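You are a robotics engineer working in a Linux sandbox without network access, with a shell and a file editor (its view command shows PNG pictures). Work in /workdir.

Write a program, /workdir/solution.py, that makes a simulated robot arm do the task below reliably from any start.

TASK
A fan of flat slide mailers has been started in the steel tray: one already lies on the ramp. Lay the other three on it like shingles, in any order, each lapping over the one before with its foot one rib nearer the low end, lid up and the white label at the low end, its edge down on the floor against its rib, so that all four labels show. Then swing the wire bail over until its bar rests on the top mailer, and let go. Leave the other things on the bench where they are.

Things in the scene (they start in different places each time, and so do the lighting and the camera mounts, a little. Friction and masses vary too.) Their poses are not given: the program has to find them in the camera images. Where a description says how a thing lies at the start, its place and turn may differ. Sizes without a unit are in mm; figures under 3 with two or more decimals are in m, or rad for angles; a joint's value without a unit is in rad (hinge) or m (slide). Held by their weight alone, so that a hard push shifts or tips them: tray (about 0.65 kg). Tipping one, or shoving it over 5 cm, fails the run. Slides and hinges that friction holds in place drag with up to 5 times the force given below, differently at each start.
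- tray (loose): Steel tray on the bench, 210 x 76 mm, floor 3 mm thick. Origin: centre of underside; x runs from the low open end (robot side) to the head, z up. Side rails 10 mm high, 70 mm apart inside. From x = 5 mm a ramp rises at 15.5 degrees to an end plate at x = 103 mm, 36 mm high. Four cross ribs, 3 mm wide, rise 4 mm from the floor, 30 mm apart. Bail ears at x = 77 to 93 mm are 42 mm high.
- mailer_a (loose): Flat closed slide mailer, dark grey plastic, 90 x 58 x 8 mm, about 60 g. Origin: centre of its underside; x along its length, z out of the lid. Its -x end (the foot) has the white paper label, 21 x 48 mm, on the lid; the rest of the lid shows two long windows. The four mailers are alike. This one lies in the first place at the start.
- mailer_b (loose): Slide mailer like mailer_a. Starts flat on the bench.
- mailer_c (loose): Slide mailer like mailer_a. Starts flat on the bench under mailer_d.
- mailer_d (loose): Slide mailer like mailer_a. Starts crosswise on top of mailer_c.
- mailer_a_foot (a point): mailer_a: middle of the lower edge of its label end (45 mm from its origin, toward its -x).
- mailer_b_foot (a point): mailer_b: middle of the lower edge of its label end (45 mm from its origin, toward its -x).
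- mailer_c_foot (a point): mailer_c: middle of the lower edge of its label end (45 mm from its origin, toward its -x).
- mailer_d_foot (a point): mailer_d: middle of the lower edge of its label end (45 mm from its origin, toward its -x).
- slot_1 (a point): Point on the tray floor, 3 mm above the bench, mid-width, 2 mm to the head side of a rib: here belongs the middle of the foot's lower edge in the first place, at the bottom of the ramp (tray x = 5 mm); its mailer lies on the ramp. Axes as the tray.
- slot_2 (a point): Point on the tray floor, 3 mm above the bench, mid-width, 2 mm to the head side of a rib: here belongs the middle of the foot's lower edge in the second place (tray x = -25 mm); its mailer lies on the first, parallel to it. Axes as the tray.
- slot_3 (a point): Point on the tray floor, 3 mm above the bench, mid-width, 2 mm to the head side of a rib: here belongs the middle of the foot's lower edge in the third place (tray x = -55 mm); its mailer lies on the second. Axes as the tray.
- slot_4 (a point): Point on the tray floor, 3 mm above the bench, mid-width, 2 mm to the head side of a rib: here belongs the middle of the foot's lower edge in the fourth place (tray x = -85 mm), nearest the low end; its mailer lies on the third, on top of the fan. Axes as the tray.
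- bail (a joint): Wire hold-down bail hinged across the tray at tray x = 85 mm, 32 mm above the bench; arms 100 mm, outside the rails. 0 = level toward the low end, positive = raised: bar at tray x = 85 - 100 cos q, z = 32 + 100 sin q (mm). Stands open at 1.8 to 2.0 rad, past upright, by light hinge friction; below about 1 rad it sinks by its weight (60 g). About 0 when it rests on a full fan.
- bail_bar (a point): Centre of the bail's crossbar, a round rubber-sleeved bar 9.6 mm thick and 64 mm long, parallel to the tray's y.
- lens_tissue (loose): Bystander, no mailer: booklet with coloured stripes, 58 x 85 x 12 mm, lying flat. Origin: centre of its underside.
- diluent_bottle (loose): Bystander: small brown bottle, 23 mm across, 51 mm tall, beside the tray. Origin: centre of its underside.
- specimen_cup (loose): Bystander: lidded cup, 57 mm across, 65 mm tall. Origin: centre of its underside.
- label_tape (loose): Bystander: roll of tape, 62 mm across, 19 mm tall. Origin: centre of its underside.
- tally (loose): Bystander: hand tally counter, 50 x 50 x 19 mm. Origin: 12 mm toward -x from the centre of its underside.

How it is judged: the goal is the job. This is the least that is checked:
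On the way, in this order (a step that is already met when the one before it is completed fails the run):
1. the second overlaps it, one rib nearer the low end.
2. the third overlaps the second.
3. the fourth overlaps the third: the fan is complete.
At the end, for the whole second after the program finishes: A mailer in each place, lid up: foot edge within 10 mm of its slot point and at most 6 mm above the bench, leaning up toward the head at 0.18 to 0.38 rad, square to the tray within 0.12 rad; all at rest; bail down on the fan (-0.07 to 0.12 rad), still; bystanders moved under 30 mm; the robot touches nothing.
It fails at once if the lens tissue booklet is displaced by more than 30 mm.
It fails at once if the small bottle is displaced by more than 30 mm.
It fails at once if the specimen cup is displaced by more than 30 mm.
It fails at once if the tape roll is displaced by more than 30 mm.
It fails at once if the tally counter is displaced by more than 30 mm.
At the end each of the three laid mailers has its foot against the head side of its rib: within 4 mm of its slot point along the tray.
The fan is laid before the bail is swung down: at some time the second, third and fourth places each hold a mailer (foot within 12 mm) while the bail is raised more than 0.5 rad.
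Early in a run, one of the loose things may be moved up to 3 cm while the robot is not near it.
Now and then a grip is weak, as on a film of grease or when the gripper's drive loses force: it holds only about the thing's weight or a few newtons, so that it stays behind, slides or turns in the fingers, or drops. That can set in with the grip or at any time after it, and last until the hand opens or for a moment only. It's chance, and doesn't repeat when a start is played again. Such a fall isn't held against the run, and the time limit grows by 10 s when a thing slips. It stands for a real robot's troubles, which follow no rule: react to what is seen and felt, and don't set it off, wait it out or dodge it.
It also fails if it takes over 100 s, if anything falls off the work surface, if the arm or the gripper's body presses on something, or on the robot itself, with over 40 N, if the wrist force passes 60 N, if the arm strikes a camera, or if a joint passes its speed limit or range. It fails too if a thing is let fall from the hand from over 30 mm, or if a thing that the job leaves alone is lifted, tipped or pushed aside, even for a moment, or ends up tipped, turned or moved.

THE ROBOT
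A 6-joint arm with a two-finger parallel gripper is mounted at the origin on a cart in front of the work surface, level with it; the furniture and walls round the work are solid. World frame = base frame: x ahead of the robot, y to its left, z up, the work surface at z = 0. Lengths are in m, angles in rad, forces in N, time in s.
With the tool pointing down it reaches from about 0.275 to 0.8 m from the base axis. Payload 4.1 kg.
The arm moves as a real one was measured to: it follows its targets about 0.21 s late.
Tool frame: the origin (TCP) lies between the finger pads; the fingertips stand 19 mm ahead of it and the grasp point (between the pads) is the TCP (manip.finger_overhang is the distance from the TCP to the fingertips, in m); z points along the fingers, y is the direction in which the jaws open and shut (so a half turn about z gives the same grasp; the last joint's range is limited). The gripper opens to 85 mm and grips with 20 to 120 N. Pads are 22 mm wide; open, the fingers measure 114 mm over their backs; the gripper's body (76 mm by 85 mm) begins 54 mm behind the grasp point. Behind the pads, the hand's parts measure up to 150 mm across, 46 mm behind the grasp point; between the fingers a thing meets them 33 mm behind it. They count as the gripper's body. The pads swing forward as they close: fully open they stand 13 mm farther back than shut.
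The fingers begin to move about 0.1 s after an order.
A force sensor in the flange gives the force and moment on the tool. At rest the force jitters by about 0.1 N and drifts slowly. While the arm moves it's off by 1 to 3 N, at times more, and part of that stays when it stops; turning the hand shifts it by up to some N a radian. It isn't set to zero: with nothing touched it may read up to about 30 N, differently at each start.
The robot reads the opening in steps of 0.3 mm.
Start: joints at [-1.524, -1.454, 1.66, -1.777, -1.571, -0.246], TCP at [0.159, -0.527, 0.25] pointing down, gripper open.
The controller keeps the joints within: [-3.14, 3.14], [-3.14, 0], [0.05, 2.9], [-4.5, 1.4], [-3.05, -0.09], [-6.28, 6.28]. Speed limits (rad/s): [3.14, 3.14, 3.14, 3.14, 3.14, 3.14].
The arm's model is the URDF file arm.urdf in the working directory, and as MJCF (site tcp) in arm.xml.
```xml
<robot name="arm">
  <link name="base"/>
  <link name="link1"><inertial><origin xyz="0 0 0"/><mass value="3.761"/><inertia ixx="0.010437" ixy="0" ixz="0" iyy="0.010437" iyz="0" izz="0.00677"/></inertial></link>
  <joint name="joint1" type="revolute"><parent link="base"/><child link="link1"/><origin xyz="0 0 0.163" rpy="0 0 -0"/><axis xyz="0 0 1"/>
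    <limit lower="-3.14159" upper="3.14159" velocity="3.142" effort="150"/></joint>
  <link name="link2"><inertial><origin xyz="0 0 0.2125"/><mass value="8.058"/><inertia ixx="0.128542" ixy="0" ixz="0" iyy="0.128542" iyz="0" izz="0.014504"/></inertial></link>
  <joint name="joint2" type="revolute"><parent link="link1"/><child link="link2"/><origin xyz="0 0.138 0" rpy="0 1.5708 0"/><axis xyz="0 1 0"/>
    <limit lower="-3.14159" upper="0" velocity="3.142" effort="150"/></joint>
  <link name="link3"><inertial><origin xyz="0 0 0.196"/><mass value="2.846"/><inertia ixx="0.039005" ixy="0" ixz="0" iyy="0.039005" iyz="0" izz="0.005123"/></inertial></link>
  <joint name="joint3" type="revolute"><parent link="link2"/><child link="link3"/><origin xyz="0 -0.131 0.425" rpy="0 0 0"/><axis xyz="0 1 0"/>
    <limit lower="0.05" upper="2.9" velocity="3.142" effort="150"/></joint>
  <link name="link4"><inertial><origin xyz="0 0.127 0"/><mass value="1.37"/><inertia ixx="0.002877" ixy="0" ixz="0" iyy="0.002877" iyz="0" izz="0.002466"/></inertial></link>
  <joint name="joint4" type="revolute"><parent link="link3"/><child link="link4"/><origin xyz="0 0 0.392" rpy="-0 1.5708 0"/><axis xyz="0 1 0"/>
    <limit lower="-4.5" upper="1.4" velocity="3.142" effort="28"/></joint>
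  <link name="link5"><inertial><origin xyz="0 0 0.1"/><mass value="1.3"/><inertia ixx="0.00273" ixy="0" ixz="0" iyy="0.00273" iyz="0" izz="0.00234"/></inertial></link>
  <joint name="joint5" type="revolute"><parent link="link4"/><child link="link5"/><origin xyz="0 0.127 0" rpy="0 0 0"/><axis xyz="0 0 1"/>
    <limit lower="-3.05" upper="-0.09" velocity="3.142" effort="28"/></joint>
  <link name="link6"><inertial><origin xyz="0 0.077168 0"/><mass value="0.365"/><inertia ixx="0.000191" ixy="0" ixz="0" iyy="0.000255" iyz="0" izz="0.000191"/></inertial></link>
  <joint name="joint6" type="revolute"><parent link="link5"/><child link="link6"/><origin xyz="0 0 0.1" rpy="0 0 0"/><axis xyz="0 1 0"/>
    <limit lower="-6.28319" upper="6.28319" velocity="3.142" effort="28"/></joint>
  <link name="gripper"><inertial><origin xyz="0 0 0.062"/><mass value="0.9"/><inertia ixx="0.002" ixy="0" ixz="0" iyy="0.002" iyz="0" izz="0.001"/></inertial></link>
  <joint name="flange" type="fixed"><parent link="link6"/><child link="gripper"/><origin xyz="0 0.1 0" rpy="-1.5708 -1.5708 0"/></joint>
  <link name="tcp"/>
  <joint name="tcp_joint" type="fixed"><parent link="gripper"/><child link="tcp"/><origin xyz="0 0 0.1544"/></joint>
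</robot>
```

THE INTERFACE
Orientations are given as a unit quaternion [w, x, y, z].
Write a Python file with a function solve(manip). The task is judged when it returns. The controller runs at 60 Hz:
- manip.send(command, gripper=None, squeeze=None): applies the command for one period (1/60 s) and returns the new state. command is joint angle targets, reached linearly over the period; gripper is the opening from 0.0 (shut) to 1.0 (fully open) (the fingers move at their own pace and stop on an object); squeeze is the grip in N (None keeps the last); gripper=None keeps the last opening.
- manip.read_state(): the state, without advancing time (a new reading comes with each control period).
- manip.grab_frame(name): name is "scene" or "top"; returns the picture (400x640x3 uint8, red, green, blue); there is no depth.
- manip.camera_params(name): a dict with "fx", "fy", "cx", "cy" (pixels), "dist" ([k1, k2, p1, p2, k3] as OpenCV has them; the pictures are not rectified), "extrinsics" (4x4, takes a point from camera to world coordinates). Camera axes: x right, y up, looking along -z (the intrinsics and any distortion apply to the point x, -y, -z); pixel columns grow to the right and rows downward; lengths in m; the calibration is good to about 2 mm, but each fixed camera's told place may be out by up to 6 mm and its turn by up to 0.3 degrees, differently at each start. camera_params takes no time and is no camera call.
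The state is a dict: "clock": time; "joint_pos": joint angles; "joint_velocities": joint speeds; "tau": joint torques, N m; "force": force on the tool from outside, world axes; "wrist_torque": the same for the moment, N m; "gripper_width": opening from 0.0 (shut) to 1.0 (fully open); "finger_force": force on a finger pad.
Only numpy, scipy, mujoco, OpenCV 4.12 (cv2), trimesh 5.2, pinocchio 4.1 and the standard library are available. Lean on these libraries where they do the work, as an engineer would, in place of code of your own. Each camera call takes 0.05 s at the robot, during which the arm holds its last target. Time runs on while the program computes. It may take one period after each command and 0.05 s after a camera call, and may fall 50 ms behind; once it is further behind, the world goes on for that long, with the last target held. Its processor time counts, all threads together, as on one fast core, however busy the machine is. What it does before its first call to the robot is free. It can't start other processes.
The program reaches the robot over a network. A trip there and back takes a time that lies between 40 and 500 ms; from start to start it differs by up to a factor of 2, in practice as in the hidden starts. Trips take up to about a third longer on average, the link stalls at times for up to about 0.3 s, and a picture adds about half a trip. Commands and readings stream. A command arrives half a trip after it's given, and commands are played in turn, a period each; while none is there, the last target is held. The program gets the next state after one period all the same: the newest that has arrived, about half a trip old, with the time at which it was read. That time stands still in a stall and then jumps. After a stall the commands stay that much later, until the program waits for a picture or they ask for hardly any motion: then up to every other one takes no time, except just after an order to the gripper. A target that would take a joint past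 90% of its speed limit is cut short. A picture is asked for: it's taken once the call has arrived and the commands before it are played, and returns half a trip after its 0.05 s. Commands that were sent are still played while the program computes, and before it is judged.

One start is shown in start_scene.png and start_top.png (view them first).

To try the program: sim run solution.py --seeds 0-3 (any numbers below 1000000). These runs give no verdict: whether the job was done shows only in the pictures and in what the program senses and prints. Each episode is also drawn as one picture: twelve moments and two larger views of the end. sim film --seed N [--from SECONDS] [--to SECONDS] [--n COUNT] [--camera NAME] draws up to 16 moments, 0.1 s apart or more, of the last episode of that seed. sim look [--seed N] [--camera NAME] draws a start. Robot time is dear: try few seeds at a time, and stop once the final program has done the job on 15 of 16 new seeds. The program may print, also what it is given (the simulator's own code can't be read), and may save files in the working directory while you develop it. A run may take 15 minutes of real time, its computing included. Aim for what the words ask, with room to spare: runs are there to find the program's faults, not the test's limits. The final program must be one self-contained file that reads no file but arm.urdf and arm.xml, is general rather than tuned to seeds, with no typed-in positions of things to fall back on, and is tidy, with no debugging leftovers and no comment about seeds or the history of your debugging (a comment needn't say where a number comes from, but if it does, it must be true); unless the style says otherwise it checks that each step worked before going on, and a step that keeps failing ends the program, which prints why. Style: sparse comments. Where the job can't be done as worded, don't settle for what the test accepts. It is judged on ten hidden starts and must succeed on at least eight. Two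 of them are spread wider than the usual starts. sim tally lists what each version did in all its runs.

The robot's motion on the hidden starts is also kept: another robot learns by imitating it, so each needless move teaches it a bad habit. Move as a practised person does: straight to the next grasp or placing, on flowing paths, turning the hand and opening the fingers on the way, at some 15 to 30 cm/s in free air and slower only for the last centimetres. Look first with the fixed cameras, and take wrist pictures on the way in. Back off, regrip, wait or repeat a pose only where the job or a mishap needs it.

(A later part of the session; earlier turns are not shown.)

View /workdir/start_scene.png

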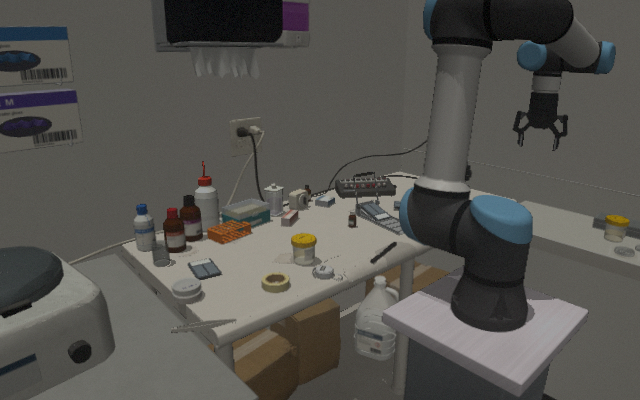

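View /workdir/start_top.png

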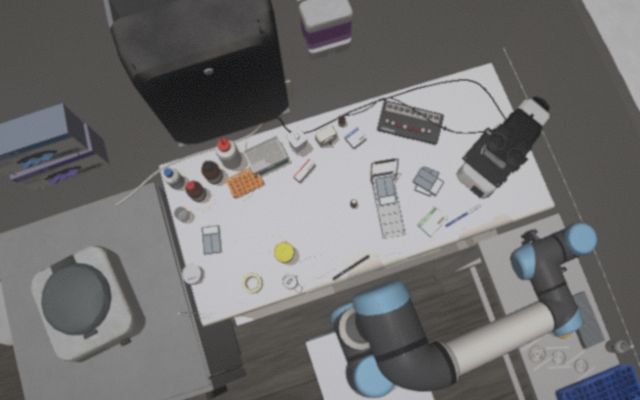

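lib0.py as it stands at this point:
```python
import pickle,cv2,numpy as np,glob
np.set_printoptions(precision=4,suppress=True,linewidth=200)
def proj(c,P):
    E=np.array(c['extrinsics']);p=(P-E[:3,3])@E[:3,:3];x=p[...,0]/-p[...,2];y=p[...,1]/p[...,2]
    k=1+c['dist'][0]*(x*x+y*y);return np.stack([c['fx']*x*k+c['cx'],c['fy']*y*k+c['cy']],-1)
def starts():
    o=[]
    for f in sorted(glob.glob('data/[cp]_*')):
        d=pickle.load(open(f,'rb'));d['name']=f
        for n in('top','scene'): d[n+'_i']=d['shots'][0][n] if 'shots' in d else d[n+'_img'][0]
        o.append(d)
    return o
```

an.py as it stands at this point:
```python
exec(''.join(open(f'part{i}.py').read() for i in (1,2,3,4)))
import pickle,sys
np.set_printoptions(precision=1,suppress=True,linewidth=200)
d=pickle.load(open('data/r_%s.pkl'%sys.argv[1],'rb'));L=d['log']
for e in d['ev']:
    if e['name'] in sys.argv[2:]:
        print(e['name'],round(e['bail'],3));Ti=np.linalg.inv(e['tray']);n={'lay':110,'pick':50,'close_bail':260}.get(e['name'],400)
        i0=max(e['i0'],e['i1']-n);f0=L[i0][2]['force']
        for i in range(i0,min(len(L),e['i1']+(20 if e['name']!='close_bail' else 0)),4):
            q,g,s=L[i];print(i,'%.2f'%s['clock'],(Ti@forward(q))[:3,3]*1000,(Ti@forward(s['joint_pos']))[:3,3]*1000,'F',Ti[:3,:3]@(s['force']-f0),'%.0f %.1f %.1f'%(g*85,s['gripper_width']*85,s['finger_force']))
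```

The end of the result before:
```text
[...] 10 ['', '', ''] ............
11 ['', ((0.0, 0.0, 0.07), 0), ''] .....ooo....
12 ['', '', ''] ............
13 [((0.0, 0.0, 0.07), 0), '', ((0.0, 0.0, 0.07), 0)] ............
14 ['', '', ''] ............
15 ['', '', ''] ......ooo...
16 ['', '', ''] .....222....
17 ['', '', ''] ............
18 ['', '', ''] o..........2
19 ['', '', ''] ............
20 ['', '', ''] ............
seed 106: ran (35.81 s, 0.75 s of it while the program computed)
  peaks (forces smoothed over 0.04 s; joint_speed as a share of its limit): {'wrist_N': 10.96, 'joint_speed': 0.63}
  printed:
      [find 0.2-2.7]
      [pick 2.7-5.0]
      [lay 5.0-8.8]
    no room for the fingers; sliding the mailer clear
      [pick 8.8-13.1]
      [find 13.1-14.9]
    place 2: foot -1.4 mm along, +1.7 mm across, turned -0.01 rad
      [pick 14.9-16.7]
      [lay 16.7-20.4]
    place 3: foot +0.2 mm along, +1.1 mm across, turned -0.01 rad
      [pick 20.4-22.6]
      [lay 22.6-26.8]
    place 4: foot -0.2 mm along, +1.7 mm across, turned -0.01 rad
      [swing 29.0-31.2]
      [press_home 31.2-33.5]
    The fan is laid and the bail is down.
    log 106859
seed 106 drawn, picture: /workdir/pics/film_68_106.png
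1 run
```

```bash
cd /workdir && sim film --seed 106 --from 10.6 --to 17.6 --n 8 --camera scene; python3 - <<'E'
import cv2,glob,os,numpy as np
f=max(glob.glob('pics/part_*_106.png'),key=os.path.getmtime);im=cv2.imread(f);print(im.shape)
n=im.shape[1]//400 if im.shape[0]%300==0 and im.shape[0]!=450 else 4;w=1200//n;h=w*3//4
u=[cv2.resize(im[r*h+int(.42*h):r*h+int(.74*h),c*w+int(.26*w):c*w+int(.5*w)],(450,450),interpolation=cv2.INTER_CUBIC) for r in range(im.shape[0]//h) for c in range(n)][:8]
cv2.imwrite('m.png',np.vstack([np.hstack(u[:4]),np.hstack(u[4:])]))
E
sim tally | tail -4
(cat solution.py; cat <<'E'
_r=Bench.room_for_grip;_o=[.036,-.008,.018]
def _rr(self,m):
    r=_r(self,m)
    return (_o.pop(0),0.,NARROW) if _o and r else r
Bench.room_for_grip=_rr
E
cat wrap.py) > dev2.py; sim run dev2.py --seeds 12
```

View /workdir/m.png

```text
picture: /workdir/pics/part_15_106.png
(900, 1200, 3)
version 16, solution.py: 8 runs, on seeds 100-107; peak wrist force 74 N, highest fall 0 mm, largest shift of a thing to be left alone 2 mm
version 17, dev.py: 1 runs, on seeds 105; peak wrist force 7 N, highest fall 0 mm, largest shift of a thing to be left alone 0 mm
version 18, dev.py: 1 runs, on seeds 106; peak wrist force 11 N, highest fall 0 mm, largest shift of a thing to be left alone 0 mm
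The program as it stands hasn't run.
seed 12: ran (33.98 s, 0.72 s of it while the program computed)
  peaks (forces smoothed over 0.04 s; joint_speed as a share of its limit): {'wrist_N': 7.3, 'joint_speed': 0.64}
  printed:
      [find 0.1-2.7]
      [pick 2.7-4.8]
      [lay 4.8-8.7]
    place 2: foot +1.8 mm along, +3.1 mm across, turned -0.02 rad
      [pick 8.7-11.2]
      [lay 11.2-14.8]
    place 3: foot +1.6 mm along, +3.3 mm across, turned -0.01 rad
      [pick 14.8-17.3]
      [lay 17.3-18.0]
    the mailer slipped out of the fingers
      [find 18.0-19.6]
      [pick 19.6-21.7]
      [lay 21.7-24.8]
    place 4: foot +0.3 mm along, -0.8 mm across, turned +0.03 rad
      [swing 27.0-29.1]
      [press_home 29.1-31.7]
    The fan is laid and the bail is down.
    log 121410
seed 12 drawn, picture: /workdir/pics/film_69_12.png
1 run
```

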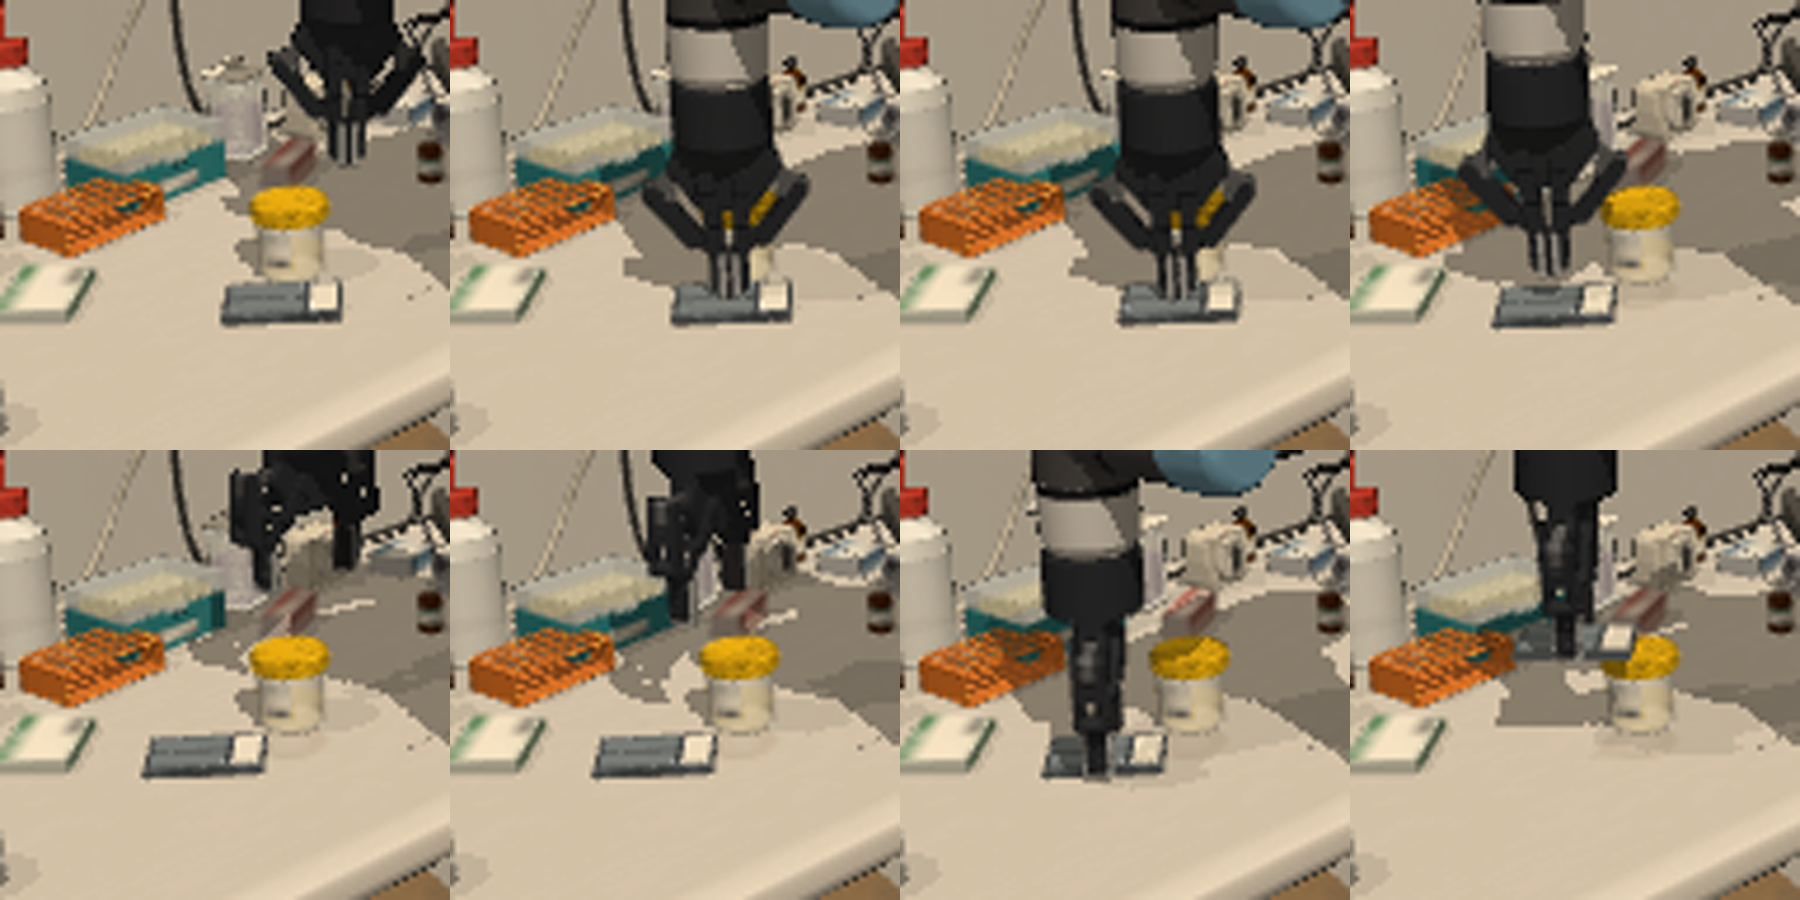

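```bash
cd /workdir && (cat solution.py; echo "PLAN={0:('drop',.125),2:('drop',.17)}"; cat inject.py wrap.py) > dev2.py; sim run dev2.py --seeds 13-14; sim tally | tail -2
```

```text
seed 13: ran (11.48 s, 0.86 s of it while the program computed)
  peaks (forces smoothed over 0.04 s; joint_speed as a share of its limit): {'wrist_N': 4.69, 'joint_speed': 0.59}
  printed:
      [find 0.1-3.9]
      [pick 3.9-5.8]
      [lay 5.8-7.6]
    the mailer slipped out of the fingers
      [find 7.6-9.0]
    Stopped: a mailer lies where the fingers can't get at it
    log 140579
seed 14: stopped at 21.98 s: the force at the wrist passed 60 N (21.98 s, 0.8 s of it while the program computed)
  peaks (forces smoothed over 0.04 s; joint_speed as a share of its limit): {'wrist_N': 68.01, 'joint_speed': 0.57}
  printed:
      [find 0.2-2.6]
      [pick 2.6-4.7]
      [lay 4.7-6.3]
    the mailer slipped out of the fingers
      [find 6.3-7.8]
      [pick 7.8-10.3]
      [lay 10.3-13.5]
    place 2: foot +1.1 mm along, +0.9 mm across, turned +0.01 rad
      [pick 13.5-16.9]
      [lay 16.9-19.3]
    the mailer slipped out of the fingers
      [find 19.3-20.6]
seed 13 drawn, picture: /workdir/pics/film_71_13.png
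seed 14 drawn, picture: /workdir/pics/film_71_14.png
2 run
version 20, dev2.py: 2 runs, on seeds 13-14; peak wrist force 68 N, highest fall 28 mm, largest shift of a thing to be left alone 12 mm
The program as it stands hasn't run.
```

```bash
cd /workdir && sim film --seed 14 --from 18.9 --to 21.95 --n 4 --camera top; cp $(ls -t pics/part_*_14.png|head -1) m2.png;  sim film --seed 14 --from 18.9 --to 21.95 --n 4 --camera scene; python3 - <<'E'
import cv2,glob,os,numpy as np,pickle
im=cv2.imread('m2.png');t=[im[r*450+180:r*450+300,c*600+260:c*600+380] for r in(0,1) for c in (0,1)]
f=max(glob.glob('pics/part_*_14.png'),key=os.path.getmtime);im=cv2.imread(f)
u=[im[r*450+190:r*450+310,c*600+260:c*600+380] for r in(0,1) for c in (0,1)]
d=pickle.load(open('data/r_140579.pkl','rb'));P=d['pics']
v=[P[3][1][130:250,250:370,::-1],P[-1][1][130:250,250:370,::-1],P[-2][1][170:290,260:380,::-1]];v.append(v[0]*0)
cv2.imwrite('m.png',cv2.resize(np.vstack([np.hstack(t),np.hstack(u),np.hstack(v)]),None,fx=3.7,fy=3.7,interpolation=cv2.INTER_CUBIC))
print(d['ev'][-1]['loose'][-1].round(3))
E
```

View /workdir/m.png

```text
picture: /workdir/pics/part_16_14.png
picture: /workdir/pics/part_17_14.png
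[[ 0.986  0.169  0.     0.565]
 [-0.169  0.986  0.    -0.025]
 [ 0.     0.     1.     0.   ]
 [ 0.     0.     0.     1.   ]]
```

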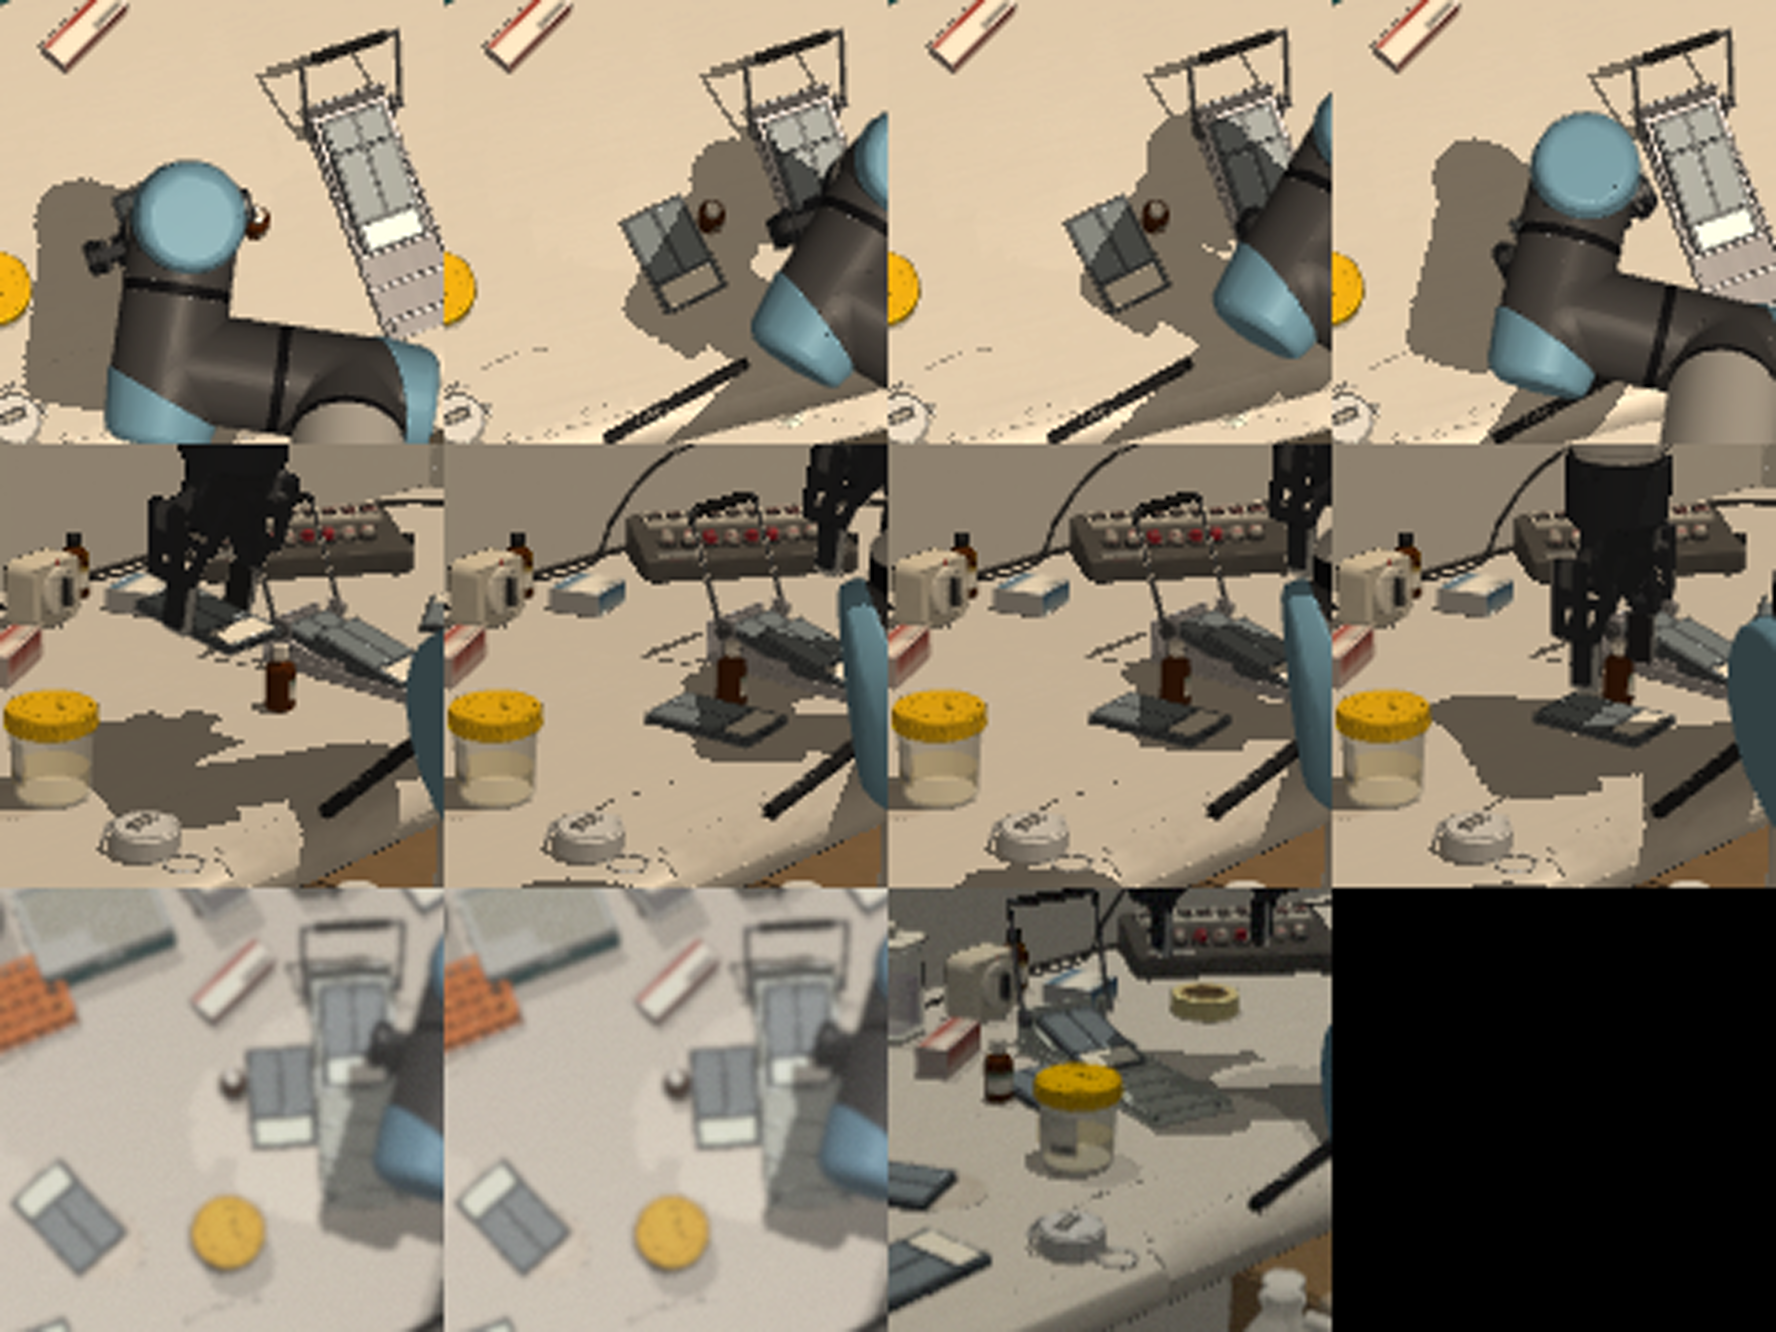

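```bash
cd /workdir && cat > t12.py <<'E'
import pickle,glob,os,numpy as np
src=''.join(open(f'part{i}.py').read() for i in (1,2,3,4))
from lib0 import starts
Q0=np.array([-1.524096, -1.4535  ,  1.66, -1.777296, -1.5708  , -0.246096])
exec(src);B=[]
for d in starts():
    s=Shot(Camera(d['top']),d['top_i'],dict(joint_pos=Q0,gripper_width=1));s.mark_caps();b=Bench(s)
    P=apply(b.tray,grid(np.arange(-.04,.08,.002),np.arange(.07,.16,.002),.02));g=cv2.GaussianBlur(s.sample(s.grey,P),(0,0),3);p=P.reshape(-1,3)[g.argmin()]
    B.append((s,b,p))
base=Bench.map_clutter
for hl,th,dil in((.012,8,0),(.015,4,0),(.015,3,0),(.017,3,0),(.013,6,3),(.015,6,3)):
    miss=[];fp=[];fd=0
    for s,b,p in B:
        base(b,s)
        if dil:b.low=cv2.dilate(cv2.morphologyEx(b.low,cv2.MORPH_OPEN,np.ones((2,2))),np.ones((3,3)))|b.low
        c=lambda T:b.count(b.low,T,.012,hl,.047)>th
        miss.append(np.mean([not c(frame(*p[:2],0,a)@frame(x,y)) for a in np.arange(8)*np.pi/4 for x in(-.02,-.01,0,.01,.02) for y in (.041,.05)]))
        fp+=[c(m.T) for m in b.loose];fd+=sum(c(frame(.025*np.cos(a),.025*np.sin(a))@b.loose[1].T) for a in np.arange(12)*np.pi/6)
    print(hl,th,dil,np.mean(miss).round(2),np.max(miss),sum(fp),fd)
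E
OMP_NUM_THREADS=1 python3 t12.py
```

```text
0.012 8 0 0.41 0.5 0 11
0.015 4 0 0.12 0.1875 0 15
0.015 3 0 0.09 0.1625 0 18
0.017 3 0 0.06 0.1125 0 18
0.013 6 3 0.07 0.175 0 13
0.015 6 3 0.03 0.1 0 14
```

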